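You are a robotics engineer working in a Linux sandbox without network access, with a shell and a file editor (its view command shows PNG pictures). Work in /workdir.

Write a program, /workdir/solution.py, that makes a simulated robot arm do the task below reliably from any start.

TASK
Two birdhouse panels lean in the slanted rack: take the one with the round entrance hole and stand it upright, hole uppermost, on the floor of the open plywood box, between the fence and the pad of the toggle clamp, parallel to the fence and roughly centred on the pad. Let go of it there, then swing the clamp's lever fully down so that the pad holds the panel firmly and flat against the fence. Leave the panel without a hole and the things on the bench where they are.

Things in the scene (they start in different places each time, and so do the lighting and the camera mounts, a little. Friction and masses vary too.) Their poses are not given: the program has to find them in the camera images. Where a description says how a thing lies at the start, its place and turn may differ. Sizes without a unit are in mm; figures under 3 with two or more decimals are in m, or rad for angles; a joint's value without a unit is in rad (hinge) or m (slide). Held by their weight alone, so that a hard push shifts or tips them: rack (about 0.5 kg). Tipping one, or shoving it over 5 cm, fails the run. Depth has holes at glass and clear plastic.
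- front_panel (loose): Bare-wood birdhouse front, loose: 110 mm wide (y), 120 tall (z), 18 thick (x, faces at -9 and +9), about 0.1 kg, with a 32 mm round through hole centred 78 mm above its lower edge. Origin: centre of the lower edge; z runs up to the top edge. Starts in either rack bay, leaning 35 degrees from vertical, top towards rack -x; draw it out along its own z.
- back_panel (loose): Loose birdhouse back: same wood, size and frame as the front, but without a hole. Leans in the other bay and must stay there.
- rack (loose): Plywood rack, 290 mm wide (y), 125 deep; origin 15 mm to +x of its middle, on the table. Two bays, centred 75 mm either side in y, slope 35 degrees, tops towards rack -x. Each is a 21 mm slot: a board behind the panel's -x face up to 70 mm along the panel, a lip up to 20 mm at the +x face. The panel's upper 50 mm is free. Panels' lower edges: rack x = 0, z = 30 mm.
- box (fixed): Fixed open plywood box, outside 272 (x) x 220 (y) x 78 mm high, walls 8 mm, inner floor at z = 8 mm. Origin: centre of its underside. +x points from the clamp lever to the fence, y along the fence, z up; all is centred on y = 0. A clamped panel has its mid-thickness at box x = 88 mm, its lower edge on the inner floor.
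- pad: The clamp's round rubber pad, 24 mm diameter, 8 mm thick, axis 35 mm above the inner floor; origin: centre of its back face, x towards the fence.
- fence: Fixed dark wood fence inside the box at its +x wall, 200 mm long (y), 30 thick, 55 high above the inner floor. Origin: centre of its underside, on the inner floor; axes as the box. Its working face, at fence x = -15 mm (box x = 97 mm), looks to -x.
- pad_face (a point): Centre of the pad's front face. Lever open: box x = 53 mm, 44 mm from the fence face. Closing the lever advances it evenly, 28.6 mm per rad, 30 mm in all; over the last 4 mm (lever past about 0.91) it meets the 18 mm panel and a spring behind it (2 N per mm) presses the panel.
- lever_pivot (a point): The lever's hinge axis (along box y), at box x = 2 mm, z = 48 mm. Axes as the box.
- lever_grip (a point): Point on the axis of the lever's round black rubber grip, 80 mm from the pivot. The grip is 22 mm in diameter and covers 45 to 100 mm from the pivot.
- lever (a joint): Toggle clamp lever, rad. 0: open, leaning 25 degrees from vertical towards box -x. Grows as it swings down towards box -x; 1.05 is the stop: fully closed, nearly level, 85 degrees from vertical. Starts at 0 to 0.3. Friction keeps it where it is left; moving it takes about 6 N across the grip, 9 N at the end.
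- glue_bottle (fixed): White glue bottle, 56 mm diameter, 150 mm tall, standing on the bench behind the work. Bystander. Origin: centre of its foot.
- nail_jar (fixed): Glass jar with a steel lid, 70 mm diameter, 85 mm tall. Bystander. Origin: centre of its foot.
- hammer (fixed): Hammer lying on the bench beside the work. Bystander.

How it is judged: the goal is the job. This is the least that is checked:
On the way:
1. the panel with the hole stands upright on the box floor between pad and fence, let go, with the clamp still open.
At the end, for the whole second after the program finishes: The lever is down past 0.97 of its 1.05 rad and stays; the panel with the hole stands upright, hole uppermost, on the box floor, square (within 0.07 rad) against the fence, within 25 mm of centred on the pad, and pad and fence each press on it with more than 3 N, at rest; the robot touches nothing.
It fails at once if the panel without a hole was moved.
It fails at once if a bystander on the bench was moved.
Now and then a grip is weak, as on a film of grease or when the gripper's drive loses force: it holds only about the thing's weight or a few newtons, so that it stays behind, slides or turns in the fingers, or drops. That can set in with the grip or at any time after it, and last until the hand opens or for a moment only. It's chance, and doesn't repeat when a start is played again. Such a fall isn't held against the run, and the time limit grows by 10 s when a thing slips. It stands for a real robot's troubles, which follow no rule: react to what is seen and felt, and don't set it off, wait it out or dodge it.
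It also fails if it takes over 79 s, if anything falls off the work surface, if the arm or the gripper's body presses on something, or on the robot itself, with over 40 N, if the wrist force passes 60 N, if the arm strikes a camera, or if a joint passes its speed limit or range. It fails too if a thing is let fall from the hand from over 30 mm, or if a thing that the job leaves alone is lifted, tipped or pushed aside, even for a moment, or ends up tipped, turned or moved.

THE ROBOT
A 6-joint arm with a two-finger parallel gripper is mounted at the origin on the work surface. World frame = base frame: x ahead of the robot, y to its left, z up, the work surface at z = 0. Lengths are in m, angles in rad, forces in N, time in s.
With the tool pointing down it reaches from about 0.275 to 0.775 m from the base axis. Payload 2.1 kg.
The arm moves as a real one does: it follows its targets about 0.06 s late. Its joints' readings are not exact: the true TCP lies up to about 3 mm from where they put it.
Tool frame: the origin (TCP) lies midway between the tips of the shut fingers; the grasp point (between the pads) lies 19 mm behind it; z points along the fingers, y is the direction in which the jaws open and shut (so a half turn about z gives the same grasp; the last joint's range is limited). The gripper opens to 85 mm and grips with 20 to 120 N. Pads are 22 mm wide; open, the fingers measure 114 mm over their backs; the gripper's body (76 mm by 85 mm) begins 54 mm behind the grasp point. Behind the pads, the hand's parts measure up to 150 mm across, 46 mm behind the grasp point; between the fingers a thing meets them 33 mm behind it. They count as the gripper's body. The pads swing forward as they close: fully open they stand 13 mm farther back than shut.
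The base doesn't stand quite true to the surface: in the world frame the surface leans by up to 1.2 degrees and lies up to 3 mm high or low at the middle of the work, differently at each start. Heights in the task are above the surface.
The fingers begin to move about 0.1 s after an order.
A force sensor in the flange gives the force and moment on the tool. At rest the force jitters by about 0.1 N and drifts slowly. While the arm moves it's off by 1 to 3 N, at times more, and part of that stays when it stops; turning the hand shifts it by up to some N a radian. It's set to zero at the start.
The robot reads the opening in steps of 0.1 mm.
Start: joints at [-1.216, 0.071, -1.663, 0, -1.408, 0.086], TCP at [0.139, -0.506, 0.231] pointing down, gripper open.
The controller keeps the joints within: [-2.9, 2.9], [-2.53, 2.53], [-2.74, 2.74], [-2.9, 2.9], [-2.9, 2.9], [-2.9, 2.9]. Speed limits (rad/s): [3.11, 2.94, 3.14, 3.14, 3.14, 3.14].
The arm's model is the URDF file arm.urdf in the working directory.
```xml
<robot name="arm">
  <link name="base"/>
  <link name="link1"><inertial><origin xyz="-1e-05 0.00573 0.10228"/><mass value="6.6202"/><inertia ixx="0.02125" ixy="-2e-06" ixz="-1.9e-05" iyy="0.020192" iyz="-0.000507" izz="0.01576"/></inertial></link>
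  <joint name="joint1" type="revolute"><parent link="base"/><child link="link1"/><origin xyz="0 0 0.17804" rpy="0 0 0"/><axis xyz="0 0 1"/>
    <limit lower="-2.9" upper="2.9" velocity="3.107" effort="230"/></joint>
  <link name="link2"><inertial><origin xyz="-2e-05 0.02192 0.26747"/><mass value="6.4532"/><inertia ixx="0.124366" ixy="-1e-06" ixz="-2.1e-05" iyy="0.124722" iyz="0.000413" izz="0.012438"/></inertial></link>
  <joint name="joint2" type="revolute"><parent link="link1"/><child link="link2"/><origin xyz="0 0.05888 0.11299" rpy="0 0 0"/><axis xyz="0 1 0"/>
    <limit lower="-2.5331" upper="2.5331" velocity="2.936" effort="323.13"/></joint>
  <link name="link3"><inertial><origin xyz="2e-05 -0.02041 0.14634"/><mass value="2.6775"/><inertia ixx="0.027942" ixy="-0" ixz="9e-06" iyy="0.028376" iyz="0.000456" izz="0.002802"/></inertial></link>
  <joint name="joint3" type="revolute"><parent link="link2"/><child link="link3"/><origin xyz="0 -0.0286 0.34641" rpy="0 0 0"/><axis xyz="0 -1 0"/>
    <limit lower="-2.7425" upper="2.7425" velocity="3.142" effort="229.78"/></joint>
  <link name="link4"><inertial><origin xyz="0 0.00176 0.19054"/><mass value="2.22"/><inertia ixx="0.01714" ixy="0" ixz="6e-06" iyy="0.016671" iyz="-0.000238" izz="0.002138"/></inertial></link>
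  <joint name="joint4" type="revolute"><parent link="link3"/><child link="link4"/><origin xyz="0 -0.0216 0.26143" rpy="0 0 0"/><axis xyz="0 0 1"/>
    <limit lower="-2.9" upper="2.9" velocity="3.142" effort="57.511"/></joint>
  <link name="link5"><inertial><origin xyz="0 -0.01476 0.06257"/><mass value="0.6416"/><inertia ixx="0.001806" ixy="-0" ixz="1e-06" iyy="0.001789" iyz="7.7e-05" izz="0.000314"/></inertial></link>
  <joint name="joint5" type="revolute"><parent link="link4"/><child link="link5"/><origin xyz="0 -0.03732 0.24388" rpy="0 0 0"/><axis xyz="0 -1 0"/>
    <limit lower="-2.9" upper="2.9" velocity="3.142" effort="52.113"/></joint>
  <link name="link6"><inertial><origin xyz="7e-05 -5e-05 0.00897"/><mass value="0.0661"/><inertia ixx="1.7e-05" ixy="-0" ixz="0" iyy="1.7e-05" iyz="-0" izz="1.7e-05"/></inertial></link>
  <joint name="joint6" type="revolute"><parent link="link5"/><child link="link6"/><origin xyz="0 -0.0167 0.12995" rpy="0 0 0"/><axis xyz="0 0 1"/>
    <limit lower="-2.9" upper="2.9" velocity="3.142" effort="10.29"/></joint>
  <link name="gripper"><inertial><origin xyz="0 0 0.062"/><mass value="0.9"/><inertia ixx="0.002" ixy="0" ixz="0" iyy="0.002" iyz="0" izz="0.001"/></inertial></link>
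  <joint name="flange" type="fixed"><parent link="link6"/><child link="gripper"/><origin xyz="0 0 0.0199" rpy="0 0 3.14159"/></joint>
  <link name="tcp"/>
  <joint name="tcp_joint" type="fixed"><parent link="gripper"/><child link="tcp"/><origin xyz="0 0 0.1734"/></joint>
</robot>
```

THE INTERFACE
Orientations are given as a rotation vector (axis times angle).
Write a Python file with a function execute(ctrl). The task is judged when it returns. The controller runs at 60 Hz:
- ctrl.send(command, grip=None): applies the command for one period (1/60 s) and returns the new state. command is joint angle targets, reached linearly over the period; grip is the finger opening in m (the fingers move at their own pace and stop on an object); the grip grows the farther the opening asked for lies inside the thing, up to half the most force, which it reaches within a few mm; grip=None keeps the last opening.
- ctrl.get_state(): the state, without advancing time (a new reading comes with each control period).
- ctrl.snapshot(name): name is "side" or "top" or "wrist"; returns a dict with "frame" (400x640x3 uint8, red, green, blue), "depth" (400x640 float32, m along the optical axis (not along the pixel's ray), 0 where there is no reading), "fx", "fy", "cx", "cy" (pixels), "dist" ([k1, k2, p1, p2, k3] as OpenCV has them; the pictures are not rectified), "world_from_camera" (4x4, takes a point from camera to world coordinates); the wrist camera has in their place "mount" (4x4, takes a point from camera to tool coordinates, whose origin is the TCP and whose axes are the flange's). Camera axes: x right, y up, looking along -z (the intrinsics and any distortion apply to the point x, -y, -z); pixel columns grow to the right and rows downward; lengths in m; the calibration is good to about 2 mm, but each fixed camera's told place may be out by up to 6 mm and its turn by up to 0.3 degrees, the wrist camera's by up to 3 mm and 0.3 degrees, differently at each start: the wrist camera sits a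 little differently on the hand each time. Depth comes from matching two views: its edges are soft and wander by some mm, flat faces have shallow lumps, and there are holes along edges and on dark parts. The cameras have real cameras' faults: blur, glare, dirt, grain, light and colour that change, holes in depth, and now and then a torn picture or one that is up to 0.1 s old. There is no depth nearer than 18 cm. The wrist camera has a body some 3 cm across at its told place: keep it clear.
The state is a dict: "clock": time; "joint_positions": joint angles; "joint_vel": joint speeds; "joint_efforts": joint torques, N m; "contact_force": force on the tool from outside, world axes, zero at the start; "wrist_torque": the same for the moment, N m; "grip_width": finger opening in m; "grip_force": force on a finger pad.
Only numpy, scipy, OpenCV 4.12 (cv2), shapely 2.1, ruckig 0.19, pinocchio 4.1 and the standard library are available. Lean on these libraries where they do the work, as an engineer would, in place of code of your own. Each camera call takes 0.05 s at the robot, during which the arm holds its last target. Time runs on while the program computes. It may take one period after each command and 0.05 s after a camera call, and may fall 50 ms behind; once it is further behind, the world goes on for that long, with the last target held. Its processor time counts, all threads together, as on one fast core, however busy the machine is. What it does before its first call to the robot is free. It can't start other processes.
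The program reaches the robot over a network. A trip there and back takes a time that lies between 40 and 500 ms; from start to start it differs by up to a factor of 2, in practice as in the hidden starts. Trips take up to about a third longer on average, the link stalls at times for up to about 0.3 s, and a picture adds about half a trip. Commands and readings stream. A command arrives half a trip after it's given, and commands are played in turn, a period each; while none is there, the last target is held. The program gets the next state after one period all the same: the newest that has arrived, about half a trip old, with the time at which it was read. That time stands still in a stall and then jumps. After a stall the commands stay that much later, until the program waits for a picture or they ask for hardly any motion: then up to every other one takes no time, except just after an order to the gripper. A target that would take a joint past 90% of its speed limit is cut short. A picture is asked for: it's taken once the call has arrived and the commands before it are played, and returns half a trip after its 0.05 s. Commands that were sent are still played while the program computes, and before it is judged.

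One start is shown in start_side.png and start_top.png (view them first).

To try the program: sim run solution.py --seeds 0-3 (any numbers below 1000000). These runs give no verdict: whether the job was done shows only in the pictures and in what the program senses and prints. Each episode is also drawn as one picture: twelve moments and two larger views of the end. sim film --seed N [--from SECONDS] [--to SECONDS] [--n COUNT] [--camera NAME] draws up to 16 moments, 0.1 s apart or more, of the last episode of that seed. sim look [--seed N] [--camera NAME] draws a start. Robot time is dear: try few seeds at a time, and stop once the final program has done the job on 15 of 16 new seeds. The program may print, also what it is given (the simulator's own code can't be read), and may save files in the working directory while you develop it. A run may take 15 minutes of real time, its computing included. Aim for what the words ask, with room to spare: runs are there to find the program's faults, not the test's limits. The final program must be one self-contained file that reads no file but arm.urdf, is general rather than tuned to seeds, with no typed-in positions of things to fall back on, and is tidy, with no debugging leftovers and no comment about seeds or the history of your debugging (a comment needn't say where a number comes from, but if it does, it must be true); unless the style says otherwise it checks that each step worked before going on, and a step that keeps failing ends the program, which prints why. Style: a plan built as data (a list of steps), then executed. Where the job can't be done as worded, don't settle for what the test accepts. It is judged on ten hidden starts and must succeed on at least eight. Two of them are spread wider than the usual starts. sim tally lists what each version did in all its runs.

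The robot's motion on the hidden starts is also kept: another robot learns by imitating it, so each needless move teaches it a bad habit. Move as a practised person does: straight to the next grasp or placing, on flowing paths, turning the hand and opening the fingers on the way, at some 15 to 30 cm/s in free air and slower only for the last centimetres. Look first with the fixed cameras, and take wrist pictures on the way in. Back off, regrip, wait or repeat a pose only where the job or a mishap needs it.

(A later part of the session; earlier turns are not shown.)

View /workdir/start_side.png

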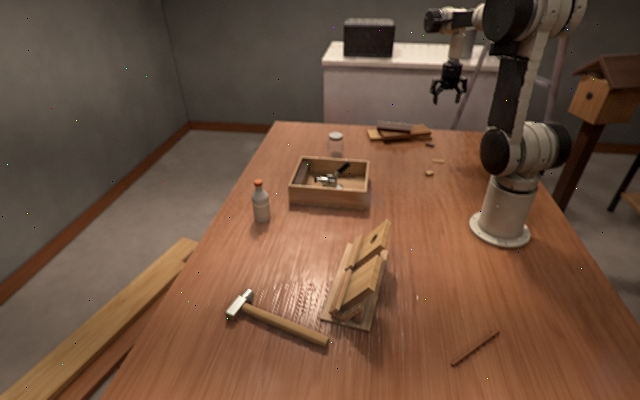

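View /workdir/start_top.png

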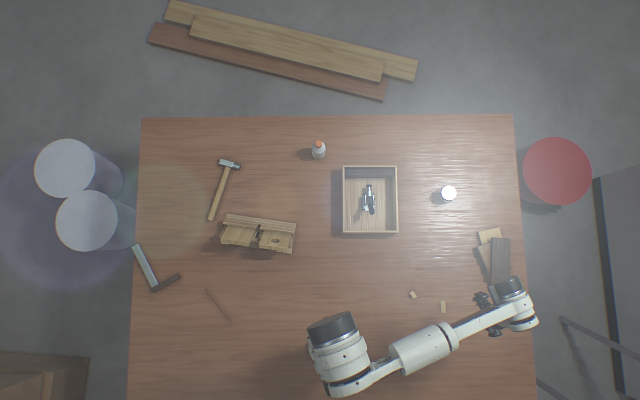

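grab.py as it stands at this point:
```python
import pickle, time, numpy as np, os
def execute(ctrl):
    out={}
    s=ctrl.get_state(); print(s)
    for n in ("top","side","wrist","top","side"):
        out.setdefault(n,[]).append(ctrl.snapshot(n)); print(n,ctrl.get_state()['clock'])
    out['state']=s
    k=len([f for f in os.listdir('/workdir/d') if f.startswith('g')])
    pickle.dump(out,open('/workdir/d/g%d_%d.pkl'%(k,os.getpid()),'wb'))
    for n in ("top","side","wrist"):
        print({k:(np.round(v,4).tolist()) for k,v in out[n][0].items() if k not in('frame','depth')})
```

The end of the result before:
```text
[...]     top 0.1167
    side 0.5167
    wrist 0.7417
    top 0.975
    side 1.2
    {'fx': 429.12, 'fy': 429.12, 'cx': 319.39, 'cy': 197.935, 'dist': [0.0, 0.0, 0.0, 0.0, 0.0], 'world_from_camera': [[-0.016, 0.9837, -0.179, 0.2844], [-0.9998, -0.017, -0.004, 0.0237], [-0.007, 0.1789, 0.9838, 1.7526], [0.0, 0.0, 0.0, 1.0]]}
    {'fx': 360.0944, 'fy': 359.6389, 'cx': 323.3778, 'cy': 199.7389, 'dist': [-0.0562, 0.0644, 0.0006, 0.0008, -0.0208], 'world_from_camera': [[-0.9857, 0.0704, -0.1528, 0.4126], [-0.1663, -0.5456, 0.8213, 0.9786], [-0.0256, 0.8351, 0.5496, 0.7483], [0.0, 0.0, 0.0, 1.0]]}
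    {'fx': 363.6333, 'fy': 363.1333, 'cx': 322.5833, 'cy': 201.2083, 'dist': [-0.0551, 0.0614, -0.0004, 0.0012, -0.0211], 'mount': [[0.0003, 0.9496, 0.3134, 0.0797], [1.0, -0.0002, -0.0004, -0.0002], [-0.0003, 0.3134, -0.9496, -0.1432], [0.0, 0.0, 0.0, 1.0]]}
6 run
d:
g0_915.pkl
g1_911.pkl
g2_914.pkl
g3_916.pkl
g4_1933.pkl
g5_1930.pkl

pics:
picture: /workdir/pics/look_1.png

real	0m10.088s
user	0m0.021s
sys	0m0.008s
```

```bash
cd /workdir; cat > v.py <<'E'
import pickle,glob,cv2,numpy as np
def cloud(s,T=None):
    T=s['world_from_camera'] if T is None else T
    K=np.array([[s['fx'],0,s['cx']],[0,s['fy'],s['cy']],[0,0,1]])
    u,v=np.meshgrid(np.arange(640),np.arange(400))
    n=cv2.undistortPoints(np.stack([u,v],-1).reshape(-1,1,2).astype(np.float32),K,np.array(s['dist'])).reshape(400,640,2)
    d=s['depth']; P=np.stack([n[...,0]*d,-n[...,1]*d,-d],-1)
    return P@T[:3,:3].T+T[:3,3], d>0
if __name__=='__main__':
  rows=[];rs=[]
  for f in sorted(glob.glob('d/g*.pkl')):
    o=pickle.load(open(f,'rb'))
    r=[]
    for n,sl in(('top',np.s_[110:310,160:480]),('side',np.s_[130:330,170:490])):
        s=o[n][0];P,m=cloud(s)
        h=cv2.applyColorMap(np.clip((P[...,2]+.02)/.17*255,0,255).astype(np.uint8),cv2.COLORMAP_TURBO);h[~m]=0
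        r+= [s['frame'][...,::-1][sl],h[sl]]
    rows.append(np.hstack(r))
  cv2.imwrite('a.png',cv2.resize(np.vstack(rows),None,fx=1.5,fy=1.5,interpolation=cv2.INTER_NEAREST))
E
python3 v.py
```

View /workdir/a.png

View /workdir/pics/look_1.png

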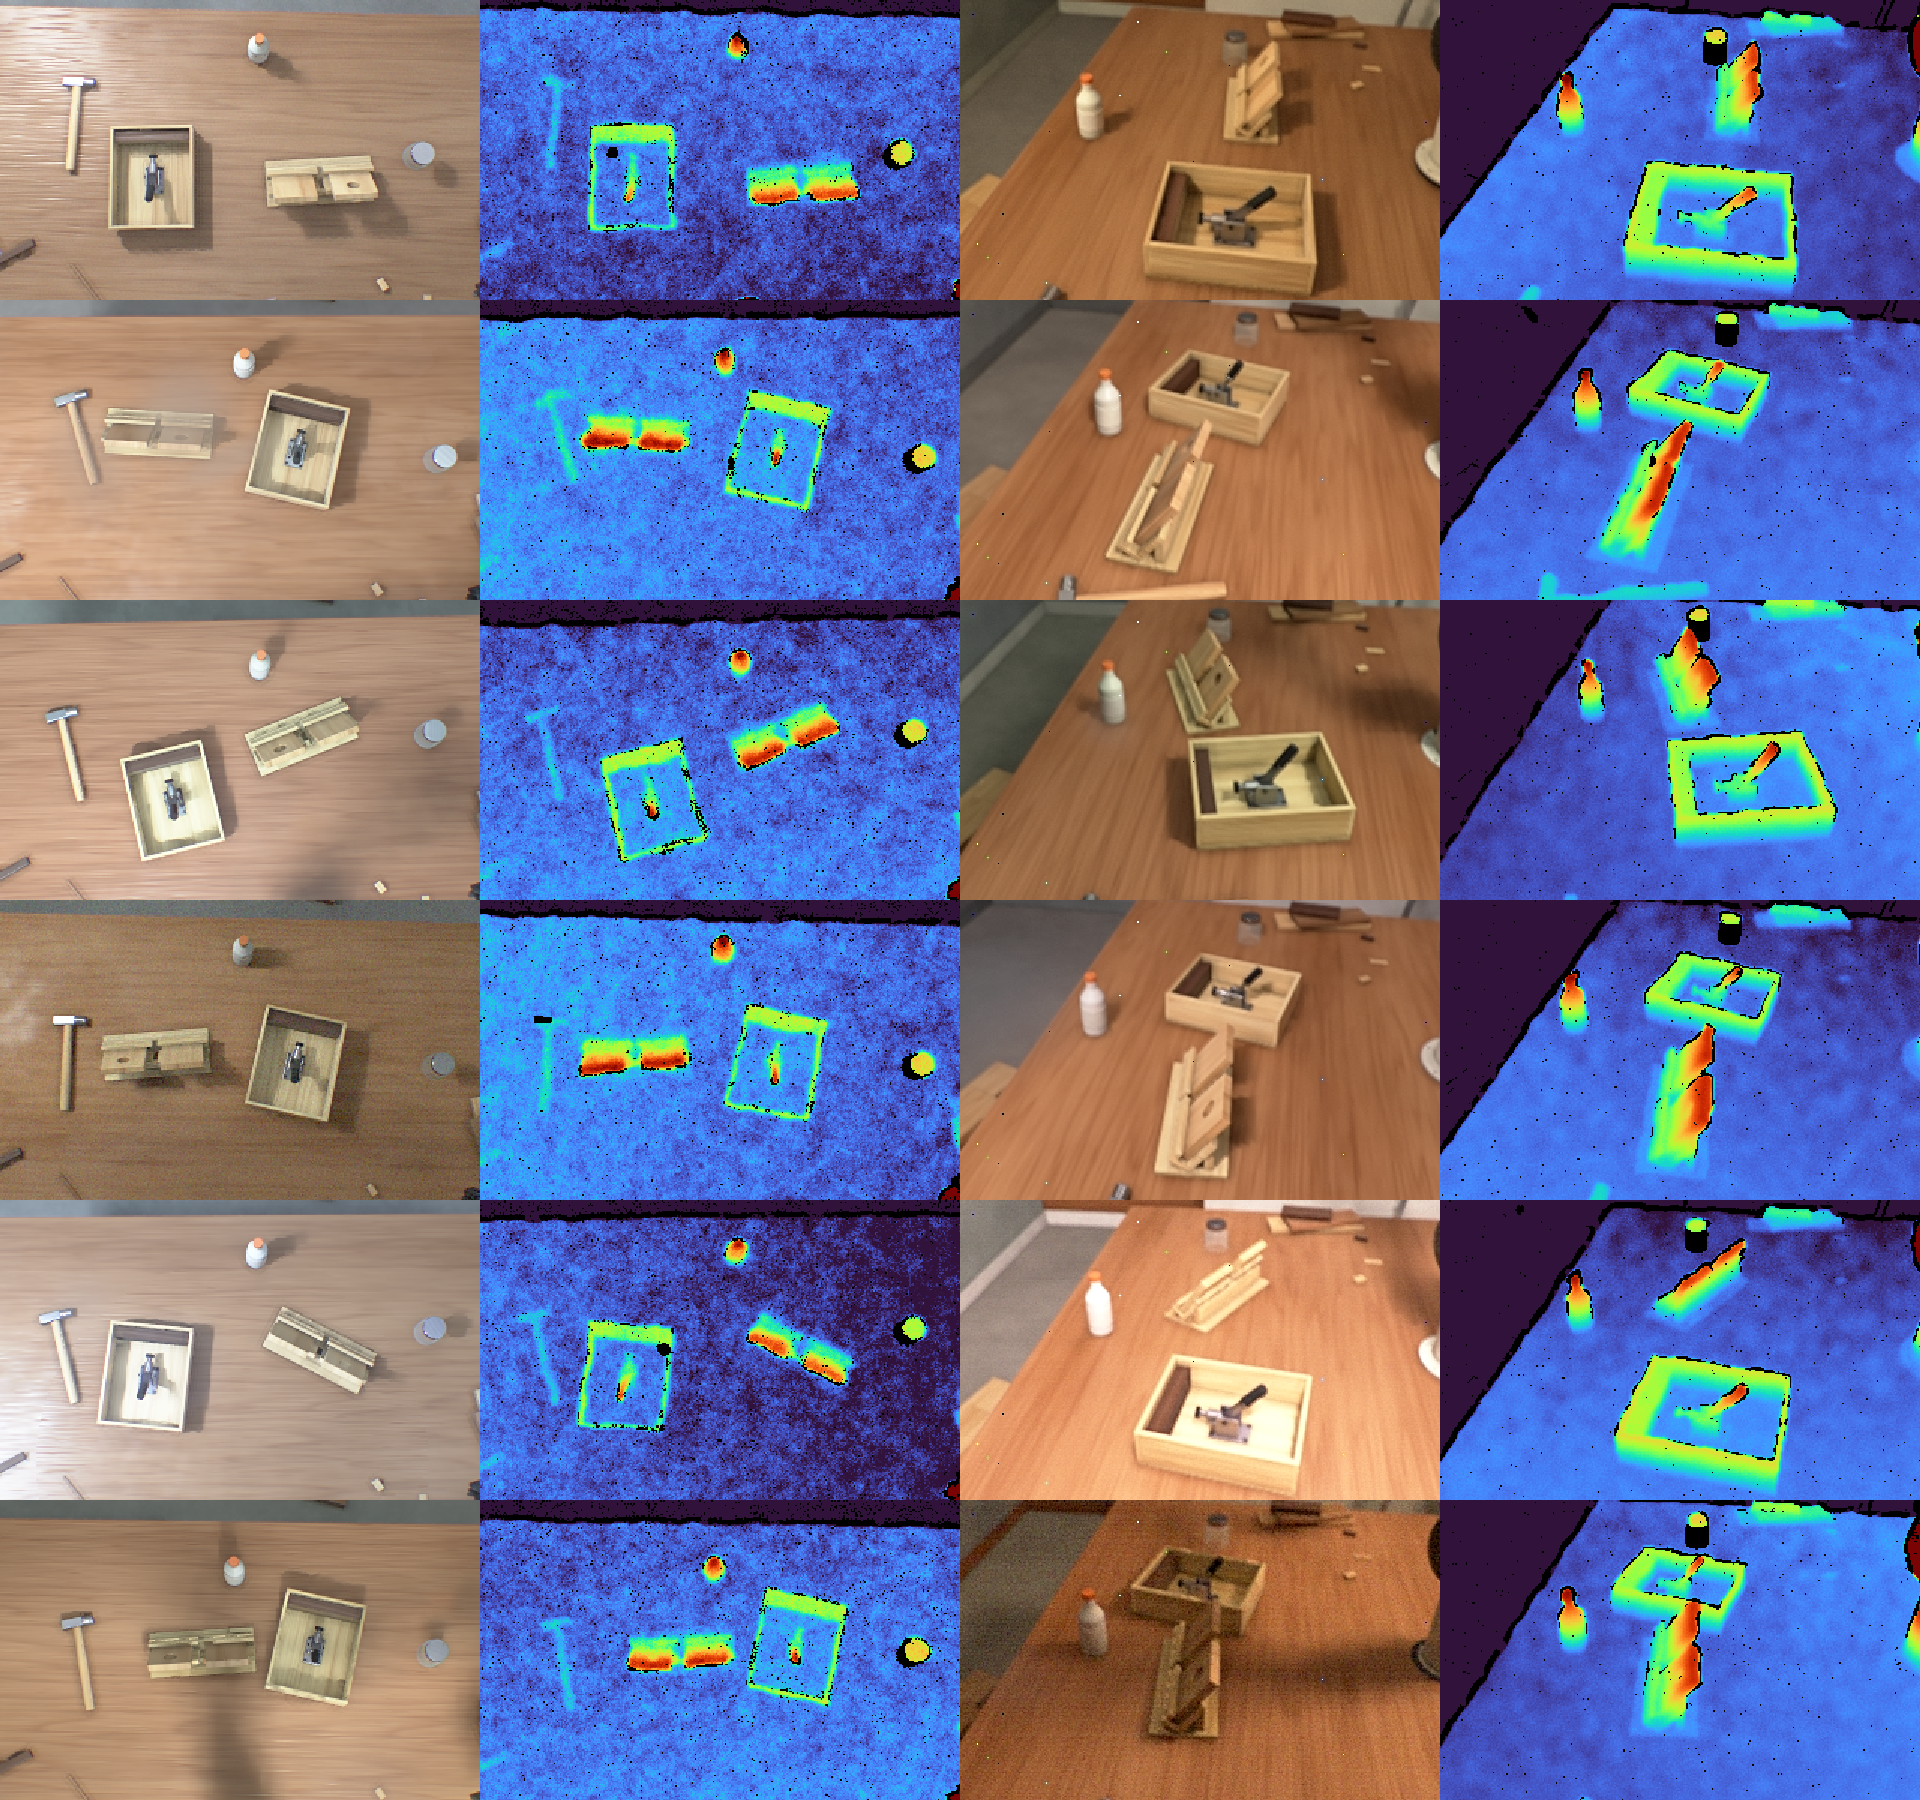

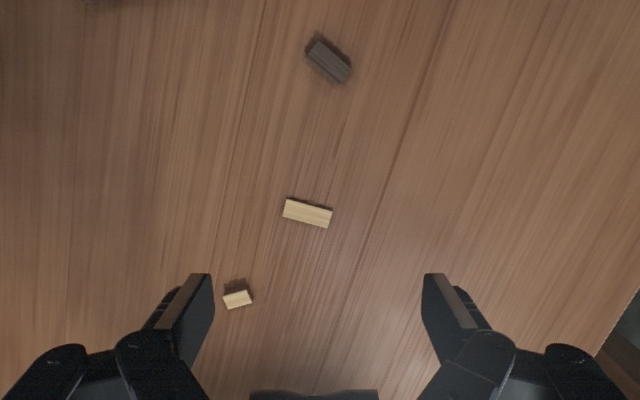

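```bash
cd /workdir; cat > core.py <<'E'
import cv2
import numpy as np
import pinocchio as pin
from scipy.ndimage import convolve1d
from scipy.optimize import least_squares
from scipy.spatial.transform import Rotation, Slerp
cv2.setNumThreads(1)
DT=1/60
def pose(xyz=(0,0,0), rot=(0,0,0)):
    T=np.eye(4); T[:3,:3]=Rotation.from_rotvec(rot).as_matrix(); T[:3,3]=xyz; return T
def apply(T,p): return p@T[:3,:3].T+T[:3,3]
def local(T,p): return (p-T[:3,3])@T[:3,:3]
def block(x,y,z,frame=np.eye(4)):
    lo,hi=np.array([x,y,z]).T
    return frame@pose((lo+hi)/2),(hi-lo)/2
LEAN=np.radians(35)
BAYS=[pose((0,y,.03),(0,-LEAN,0)) for y in(-.075,.075)]
def panel(f): return block((-.009,.009),(-.055,.055),(0,.12),f)
RACK=[panel(b) for b in BAYS]
BOX=[block((-.136,.136),(-.11,.11),(0,.008)),block((.097,.128),(-.1,.1),(0,.063)),
 block((-.136,-.128),(-.11,.11),(0,.078)),block((.128,.136),(-.11,.11),(0,.078)),
 block((-.136,.136),(-.11,-.102),(0,.078)),block((-.136,.136),(.102,.11),(0,.078))]
def distance(blocks,p):
    out=np.full(len(p),np.inf)
    for T,h in blocks:
        d=np.abs(local(T,p))-h
        out=np.minimum(out,np.linalg.norm(np.maximum(d,0),axis=1)+np.minimum(d.max(1),0))
    return out
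def cloud(s,T,step=1):
    K=np.array([[s['fx'],0,s['cx']],[0,s['fy'],s['cy']],[0,0,1]])
    v,u=np.nonzero(s['depth'][::step,::step]>0);u*=step;v*=step
    n=cv2.undistortPoints(np.c_[u,v].astype(np.float32)[:,None],K,np.array(s['dist']))[:,0]
    return apply(T,np.c_[n[:,0],-n[:,1],-np.ones(len(n))]*s['depth'][v,u,None])
def table(p):
    r=np.hypot(p[:,0],p[:,1]); p=p[(abs(p[:,2])<.03)&(r<.8)&(p[:,0]>.15)][::5]
    A=np.c_[p[:,:2],np.ones(len(p))]
    c=least_squares(lambda c:A@c-p[:,2],np.zeros(3),jac=lambda c:A,loss='cauchy',f_scale=.003).x
    return pose((0,0,c[2]),(c[1],-c[0],0))
CELL=.006;N=29
def templates(blocks):
    g=np.arange(-N*3-1,N*3+2)*CELL/3
    X,Y=np.meshgrid(g,g,indexing='ij');H=np.zeros(X.shape,np.float32)
    for z in np.arange(.003,.14,.005):
        H[(distance(blocks,np.c_[X.ravel(),Y.ravel(),np.full(X.size,z)])<=0.001).reshape(X.shape)]=z
    H=cv2.dilate(H,np.ones((3,3)))
    out=[]
    for a in np.arange(-180,180,6):
        c=(len(g)-1)/2
        R=cv2.warpAffine(H,cv2.getRotationMatrix2D((c,c),float(a),1),H.shape,flags=cv2.INTER_NEAREST)[1::3,1::3]
        m=(R>0).astype(np.float32); out.append((np.radians(a),np.ascontiguousarray(R),m/m.sum()))
    return out
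O=np.array([.1,-.75]);SH=(140,250)
def heightmap(p):
    ij=np.round((p[:,:2]-O)/CELL).astype(int); k=((ij>=0)&(ij<SH)).all(1)&(p[:,2]<.17)
    H=np.zeros(SH,np.float32); np.maximum.at(H,tuple(ij[k].T),p[k,2]); return H
def search(H,tp):
    best=(np.inf,)
    for a,R,m in tp:
        e=(cv2.matchTemplate(H*H,m,cv2.TM_CCORR)-2*cv2.matchTemplate(H,R*m,cv2.TM_CCORR))/(R*R*m).sum()+1
        v,_,(j,i),_=cv2.minMaxLoc(e)
        if v<best[0]: best=(v,pose((*(O+(np.array([i,j])+N)*CELL),0),(0,0,a)))
    return best
def fit(blocks,T,p,gates=(.015,.008),scale=.002,n=1500):
    for g in gates:
        q=local(T,p); q=q[(abs(q[:,:2])<.17).all(1)&(q[:,2]>.015)]; q=q[distance(blocks,q)<g]; q=q[::max(1,len(q)//n)]
        mv=lambda x:pose(x[:3],(0,0,x[3]*10))
        r=least_squares(lambda x:np.r_[distance(blocks,local(mv(x),q))],np.zeros(4),loss='cauchy',f_scale=scale,x_scale=.002,max_nfev=10)
        T=T@mv(r.x)
    return T,np.median(abs(r.fun)),len(q)
def show(T): return np.round(np.r_[T[:3,3]*1000,np.degrees(np.arctan2(T[1,0],T[0,0]))],1)
class Arm:
    def __init__(s,ctrl):
        s.ctrl=ctrl; s.m=pin.buildModelFromUrdf('arm.urdf'); s.d=s.m.createData(); s.f=s.m.getFrameId('tcp')
        if ctrl: s.state=ctrl.get_state(); s.q=s.state['joint_positions'].copy()
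    def fk(s,q):
        pin.framesForwardKinematics(s.m,s.d,q); return s.d.oMf[s.f].homogeneous
    def ik(s,T,q):
        for _ in range(30):
            e=pin.log6(pin.SE3(np.linalg.inv(s.fk(q))@T)).vector
            if e@e<1e-10: break
            J=pin.computeFrameJacobian(s.m,s.d,q,s.f); q=q+np.linalg.solve(J.T@J+1e-6*np.eye(6),J.T@e)
        return q
    def route(s,legs):
        qs=[s.q];ts=[0];A=s.fk(s.q)
        for B,v in legs:
            R=Rotation.from_matrix([A[:3,:3],B[:3,:3]]); L=np.linalg.norm(B[:3,3]-A[:3,3]); an=(R[0].inv()*R[1]).magnitude()
            n=int(max(L/.015,an/.06))+1; u=np.arange(1,n+1)/n
            for k,r in zip(u,Slerp([0,1],R)(u).as_matrix()):
                T=np.eye(4);T[:3,:3]=r;T[:3,3]=A[:3,3]*(1-k)+B[:3,3]*k
                q=s.ik(T,qs[-1]); ts.append(ts[-1]+max(L/n/v,an/n/1.2,abs(q-qs[-1]).max()/1.6,1e-4)); qs.append(q)
            A=B
        w=np.hanning(25);t=np.arange(-12*DT,ts[-1]+13*DT,DT)
        Q=np.array([np.interp(t,ts,c) for c in np.array(qs).T]).T
        return convolve1d(Q,w/w.sum(),axis=0,mode='nearest')
    def move(s,legs,grip=None):
        for q in s.route(legs): s.state=s.ctrl.send(q,grip); s.q=q
E
cat > t1.py <<'E'
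from core import *
import pickle,glob,time
tb,tr=templates(BOX),templates(RACK)
a=Arm(None);q0=np.array([-1.216, 0.071, -1.663, 0, -1.408, 0.086]);print(a.fk(q0).round(3))
for f in sorted(glob.glob('d/g*.pkl')):
    o=pickle.load(open(f,'rb'));t=time.time()
    ps=[cloud(o[n][0],o[n][0]['world_from_camera']) for n in('top','side')]
    ts=[table(p) for p in ps]
    H=heightmap(np.vstack([local(t_,p) for t_,p in zip(ts,ps)]))
    print(f,[(np.degrees(Rotation.from_matrix(t_[:3,:3]).as_rotvec()[:2]).round(2),round(apply(t_,np.array([.5,0,0]))[2]*1000,1)) for t_ in ts])
    for bl,tp in((BOX,tb),(RACK,tr)):
        e,T=search(H,tp);print('  ',round(e,3),show(T),time.time()-t)
        for t_,p in zip(ts,ps):
            F,r,n=fit(bl,t_@T,p);print('      ',show(F),round(r*1000,2),n)
E
OMP_NUM_THREADS=1 python3 t1.py
```

```text
[[ 0.266 -0.964 -0.     0.139]
 [-0.964 -0.266  0.    -0.506]
 [-0.     0.    -1.     0.231]
 [ 0.     0.     0.     1.   ]]
d/g0_915.pkl [(array([ 0.19, -1.2 ]), np.float64(-3.0)), (array([ 0.01, -1.22]), np.float64(-1.3))]
   0.394 [460. 288.   0.   0.] 0.1471843719482422
       [459.1 284.9  -3.1   1.7] 2.39 1295
       [458.9 289.3  -3.1   2.4] 1.2 1623
   0.019 [ 484. -156.    0.    6.] 0.3467981815338135
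       [ 482.6 -156.7   -5.5   10.6] 2.86 1208
       [ 479.5 -159.2   -5.     4.8] 1.51 877
d/g1_911.pkl [(array([ 0.63, -0.04]), np.float64(6.5)), (array([0.74, 0.27]), np.float64(-0.5))]
   0.456 [ 556. -120.    0.  -12.] 0.11650848388671875
       [ 559.2 -124.4    5.   -14. ] 2.17 1252
       [ 553.8 -118.1   -1.2  -11.4] 1.86 2483
   0.025 [634. 252.   0.  -6.] 0.3571040630340576
       [628.6 245.8   7.3  -4.5] 2.77 977
       [634.5 258.1  10.   -3.2] 2.39 1484
d/g2_914.pkl [(array([0.16, 1.04]), np.float64(3.1)), (array([-0.19,  1.08]), np.float64(0.8))]
   0.476 [424. 222.   0.  12.] 0.11727666854858398
       [422.6 227.4   6.8  12.7] 2.28 1229
       [425.7 222.2   1.3  12.8] 1.33 2102
   0.024 [ 616. -108.    0.   24.] 0.3251006603240967
       [ 614.  -106.5    2.6   27.7] 2.94 1084
       [ 619.5 -114.5   -2.7   27. ] 3.15 1189
d/g3_916.pkl [(array([ 0.82, -0.54]), np.float64(6.0)), (array([ 0.84, -0.41]), np.float64(-2.2))]
   0.382 [ 526. -120.    0.  -12.] 0.12160301208496094
       [ 527.5 -124.1    4.1  -11. ] 2.46 1245
       [ 526.6 -116.7   -3.9  -11.4] 1.66 2385
   0.014 [574. 264.   0.   6.] 0.35450124740600586
       [568.1 257.1   7.2   5.5] 2.33 1011
       [566.  265.4   0.7   5.8] 1.25 1909
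d/g4_1933.pkl [(array([1.01, 0.1 ]), np.float64(-8.4)), (array([ 1.11, -0.06]), np.float64(-0.9))]
   0.4 [484. 282.   0.  -6.] 0.11581707000732422
       [482.7 280.4  -1.4  -6.7] 2.15 1237
       [479.9 283.2   3.   -5.9] 1.21 1560
   0.042 [ 580. -192.    0.  -24.] 0.32205939292907715
       [ 580.2 -190.8  -11.5  -20.8] 2.98 997
       [ 572.2 -185.    -8.6  -27.4] 2.41 573
d/g5_1930.pkl [(array([-0.15,  0.59]), np.float64(5.2)), (array([-0.16,  0.85]), np.float64(1.5))]
   0.363 [ 574. -156.    0.  -12.] 0.12655878067016602
       [ 572.8 -154.9    1.8  -12. ] 2.03 1227
       [ 574.4 -158.1    1.1  -12.7] 1.81 2197
   0.026 [580. 162.   0.   6.] 0.3587827682495117
       [576.7 161.6  -1.    4. ] 2.44 960
       [575.  159.   -2.1   5.5] 1.51 1636
```

```bash
cd /workdir; cat > g2.txt <<'E'
import pickle,os
tb,tr=templates(BOX),templates(RACK)
def execute(ctrl):
    a=Arm(ctrl);o={}
    def snap(k,n):
        s=ctrl.snapshot(n);s['state']=ctrl.get_state();s['q']=a.q;o[k]=s;return s
    ps=[cloud(s,s['world_from_camera']) for s in(snap('top','top'),snap('side','side'))]
    ts=[table(p) for p in ps]
    H=heightmap(np.vstack([local(t_,p) for t_,p in zip(ts,ps)]))
    B=fit(BOX,ts[1]@search(H,tb)[1],ps[1])[0];R=ts[1]@search(H,tr)[1]
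    o['B']=B;o['R']=R
    D=np.eye(4);D[:3,:3]=np.array([[0,-1,0],[-1,0,0],[0,0,-1]])
    a.move([(R@pose((-.035,-.03,.22))@D,.3)]);s=snap('rack','wrist')
    R=fit(RACK,R,cloud(s,a.fk(a.q)@s['mount'],2))[0];o['R2']=R
    a.move([(R@BAYS[0]@pose((0,0,.18))@D,.2)]);snap('pre0','wrist')
    a.move([(R@BAYS[1]@pose((0,0,.18))@D,.2)]);snap('pre1','wrist')
    a.move([(B@pose((.085,0,.22))@D,.3)]);snap('box','wrist')
    pickle.dump(o,open('/workdir/d/w%.0f_%.0f.pkl'%(B[0,3]*100,B[1,3]*100),'wb'))
E
cat core.py g2.txt > grab.py; sim run grab.py --seeds 0-3; cat > v2.py <<'E'
from core import *
from v import cloud as full
import pickle,glob
a=Arm(None);rows=[]
for f in sorted(glob.glob('d/w*.pkl')):
    o=pickle.load(open(f,'rb'));r=[];print(f)
    for k in('rack','pre0','pre1','box'):
        s=o[k];print(k,(s['state']['joint_positions']-s['q']).round(4),s['q'].round(2),s['state']['contact_force'].round(1))
        T=a.fk(s['q'])@s['mount']
        F,e,n=fit(*((BOX,o['B']) if k=='box' else(RACK,o['R2'])),cloud(s,T,2));print('   ',show(F),e,n)
        if k=='pre1':continue
        P,m=full(s,T)
        h=cv2.applyColorMap(np.clip((P[...,2]+.02)/.17*255,0,255).astype(np.uint8),cv2.COLORMAP_TURBO);h[~m]=0
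        r.append(np.vstack([s['frame'][...,::-1],h]))
    rows.append(np.hstack(r))
cv2.imwrite('a.png',np.vstack(rows[:2]));cv2.imwrite('b.png',np.vstack(rows[2:]))
E
python3 v2.py
```

View /workdir/a.png

```text
seed 0: ran (10.63 s, 0.35 s of it while the program computed)
  peaks (forces smoothed over 0.04 s; joint_speed as a share of its limit): {'wrist_N': 1.57, 'joint_speed': 0.52}
seed 1: ran (9.42 s, 0.3 s of it while the program computed)
  peaks (forces smoothed over 0.04 s; joint_speed as a share of its limit): {'wrist_N': 2.13, 'joint_speed': 0.49}
seed 2: ran (11.2 s, 0.32 s of it while the program computed)
  peaks (forces smoothed over 0.04 s; joint_speed as a share of its limit): {'wrist_N': 2.36, 'joint_speed': 0.52}
seed 3: ran (9.08 s, 0.28 s of it while the program computed)
  peaks (forces smoothed over 0.04 s; joint_speed as a share of its limit): {'wrist_N': 2.0, 'joint_speed': 0.49}
seed 0 drawn, picture: /workdir/pics/film_10_0.png
seed 1 drawn, picture: /workdir/pics/film_10_1.png
seed 2 drawn, picture: /workdir/pics/film_10_2.png
seed 3 drawn, picture: /workdir/pics/film_10_3.png
4 run
d/w43_22.pkl
rack [-0.0001 -0.0018 -0.0011  0.0001  0.0002  0.    ] [-0.17  0.36 -1.35 -0.01 -1.44  0.99] [0.5 0.4 0.6]
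    [ 618.4 -128.7    2.3   20.2] 0.0004499116245804541 1783
pre0 [-0.0006 -0.0021 -0.0004 -0.0005 -0.0004  0.0002] [-0.59  0.03 -1.86  0.58 -0.96  0.36] [-1.3 -0.7 -0. ]
    [ 615.9 -124.    -1.8   20.5] 0.0007691575949415816 2167
pre1 [-0.0002  0.0013 -0.0004  0.0002  0.0001 -0.    ] [-0.34 -0.34 -2.2   0.49 -0.87  0.64] [-2.2 -0.3  0.3]
    [ 612.  -130.1   -1.8   20.3] 0.0008279375325443948 2545
box [-0.0005 -0.001   0.0002 -0.0007  0.0005  0.0001] [ 0.52  0.21 -1.53  0.01 -1.42  1.86] [-0.3  0.5 -0.2]
    [432.7 219.4   5.3  12.4] 0.0005454186154425084 1576
d/w46_29.pkl
rack [-0.0002 -0.0008 -0.0008  0.0002 -0.0003  0.    ] [-0.31 -0.05 -1.82  0.01 -1.36  1.15] [ 0.4 -0.9 -0.3]
    [ 479.7 -166.4   -4.1    3.6] 0.0004779020017654824 1648
pre0 [-0.0007 -0.0012 -0.0005 -0.0007  0.0002  0.0002] [-0.83 -0.49 -2.33  0.59 -0.96  0.42] [-0.6 -0.3  1. ]
    [ 475.5 -158.2   -7.4    4.4] 0.0010125325081598788 2219
pre1 [ 0.0002  0.0006 -0.0007  0.0004  0.0005 -0.    ] [-0.33 -1.06 -2.66  0.28 -0.97  1.09] [ 0.4 -0.4 -0.4]
    [ 471.5 -163.5   -7.9    4.1] 0.0009678683217820491 2463
box [-0.0011 -0.0027 -0.0012 -0.0006  0.0001  0.0001] [ 0.58  0.31 -1.42 -0.01 -1.4   2.11] [ 0.  -0.9 -0.4]
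    [462.5 292.6  -0.    1.8] 0.0006402445078783625 1775
d/w53_-12.pkl
rack [ 0.0002 -0.0024 -0.0004 -0.0004  0.0002  0.    ] [ 0.47  0.24 -1.49  0.01 -1.39  1.93] [-0.1 -0.2  0.4]
    [567.9 265.5  11.8  11.2] 0.0029033378480651734 1721
pre0 [ 0.0003  0.0035  0.0015  0.0004 -0.0003 -0.    ] [ 0.55 -0.49 -2.39 -0.31 -0.67  2.11] [-1.5 -0.8  1.1]
    [5.623e+02 2.626e+02 5.000e-01 5.000e+00] 0.0005988365447590488 1897
pre1 [-0.0004  0.0006 -0.0004 -0.      0.0003  0.0001] [ 0.9  -0.27 -2.25 -0.57 -0.75  2.62] [-0.8 -0.9  0.3]
    [559.5 264.7   4.1   5.7] 0.0007472028257806658 2314
box [ 0.0002 -0.0031 -0.0004  0.0005  0.0001  0.0001] [-0.16  0.36 -1.36  0.02 -1.42  1.61] [-1.  -0.9 -0.9]
    [ 523.9 -118.6   -1.1  -12.1] 0.0005033706719094061 1571
d/w55_-12.pkl
rack [ 0.0004 -0.0025 -0.0011 -0.0004  0.0002  0.    ] [ 0.42  0.4  -1.3   0.01 -1.44  2.1 ] [ 1.4 -0.8 -0.7]
    [625.7 240.8   7.6  -4.3] 0.0005578315892453712 1711
pre0 [-0.0003  0.0012  0.0011  0.0008 -0.0004 -0.    ] [ 0.6  -0.28 -2.26 -0.54 -0.74  2.57] [ 1.5 -0.7  1.9]
    [620.1 243.1   2.2  -3.8] 0.0011590015737109084 1966
pre1 [0.0001 0.0002 0.0004 0.     0.0002 0.0001] [ 0.84  0.02 -1.99 -0.64 -0.83  2.85] [ 1.8 -1.2  1.1]
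    [619.  245.3   5.6  -3.7] 0.0011645508144166093 2502
box [-0.0001 -0.002  -0.0009 -0.0002  0.0001  0.0001] [-0.15  0.45 -1.24  0.01 -1.46  1.62] [ 2.6 -0.7  0.8]
    [ 558.2 -121.6    4.7  -14. ] 0.0005602195674295207 1534
```

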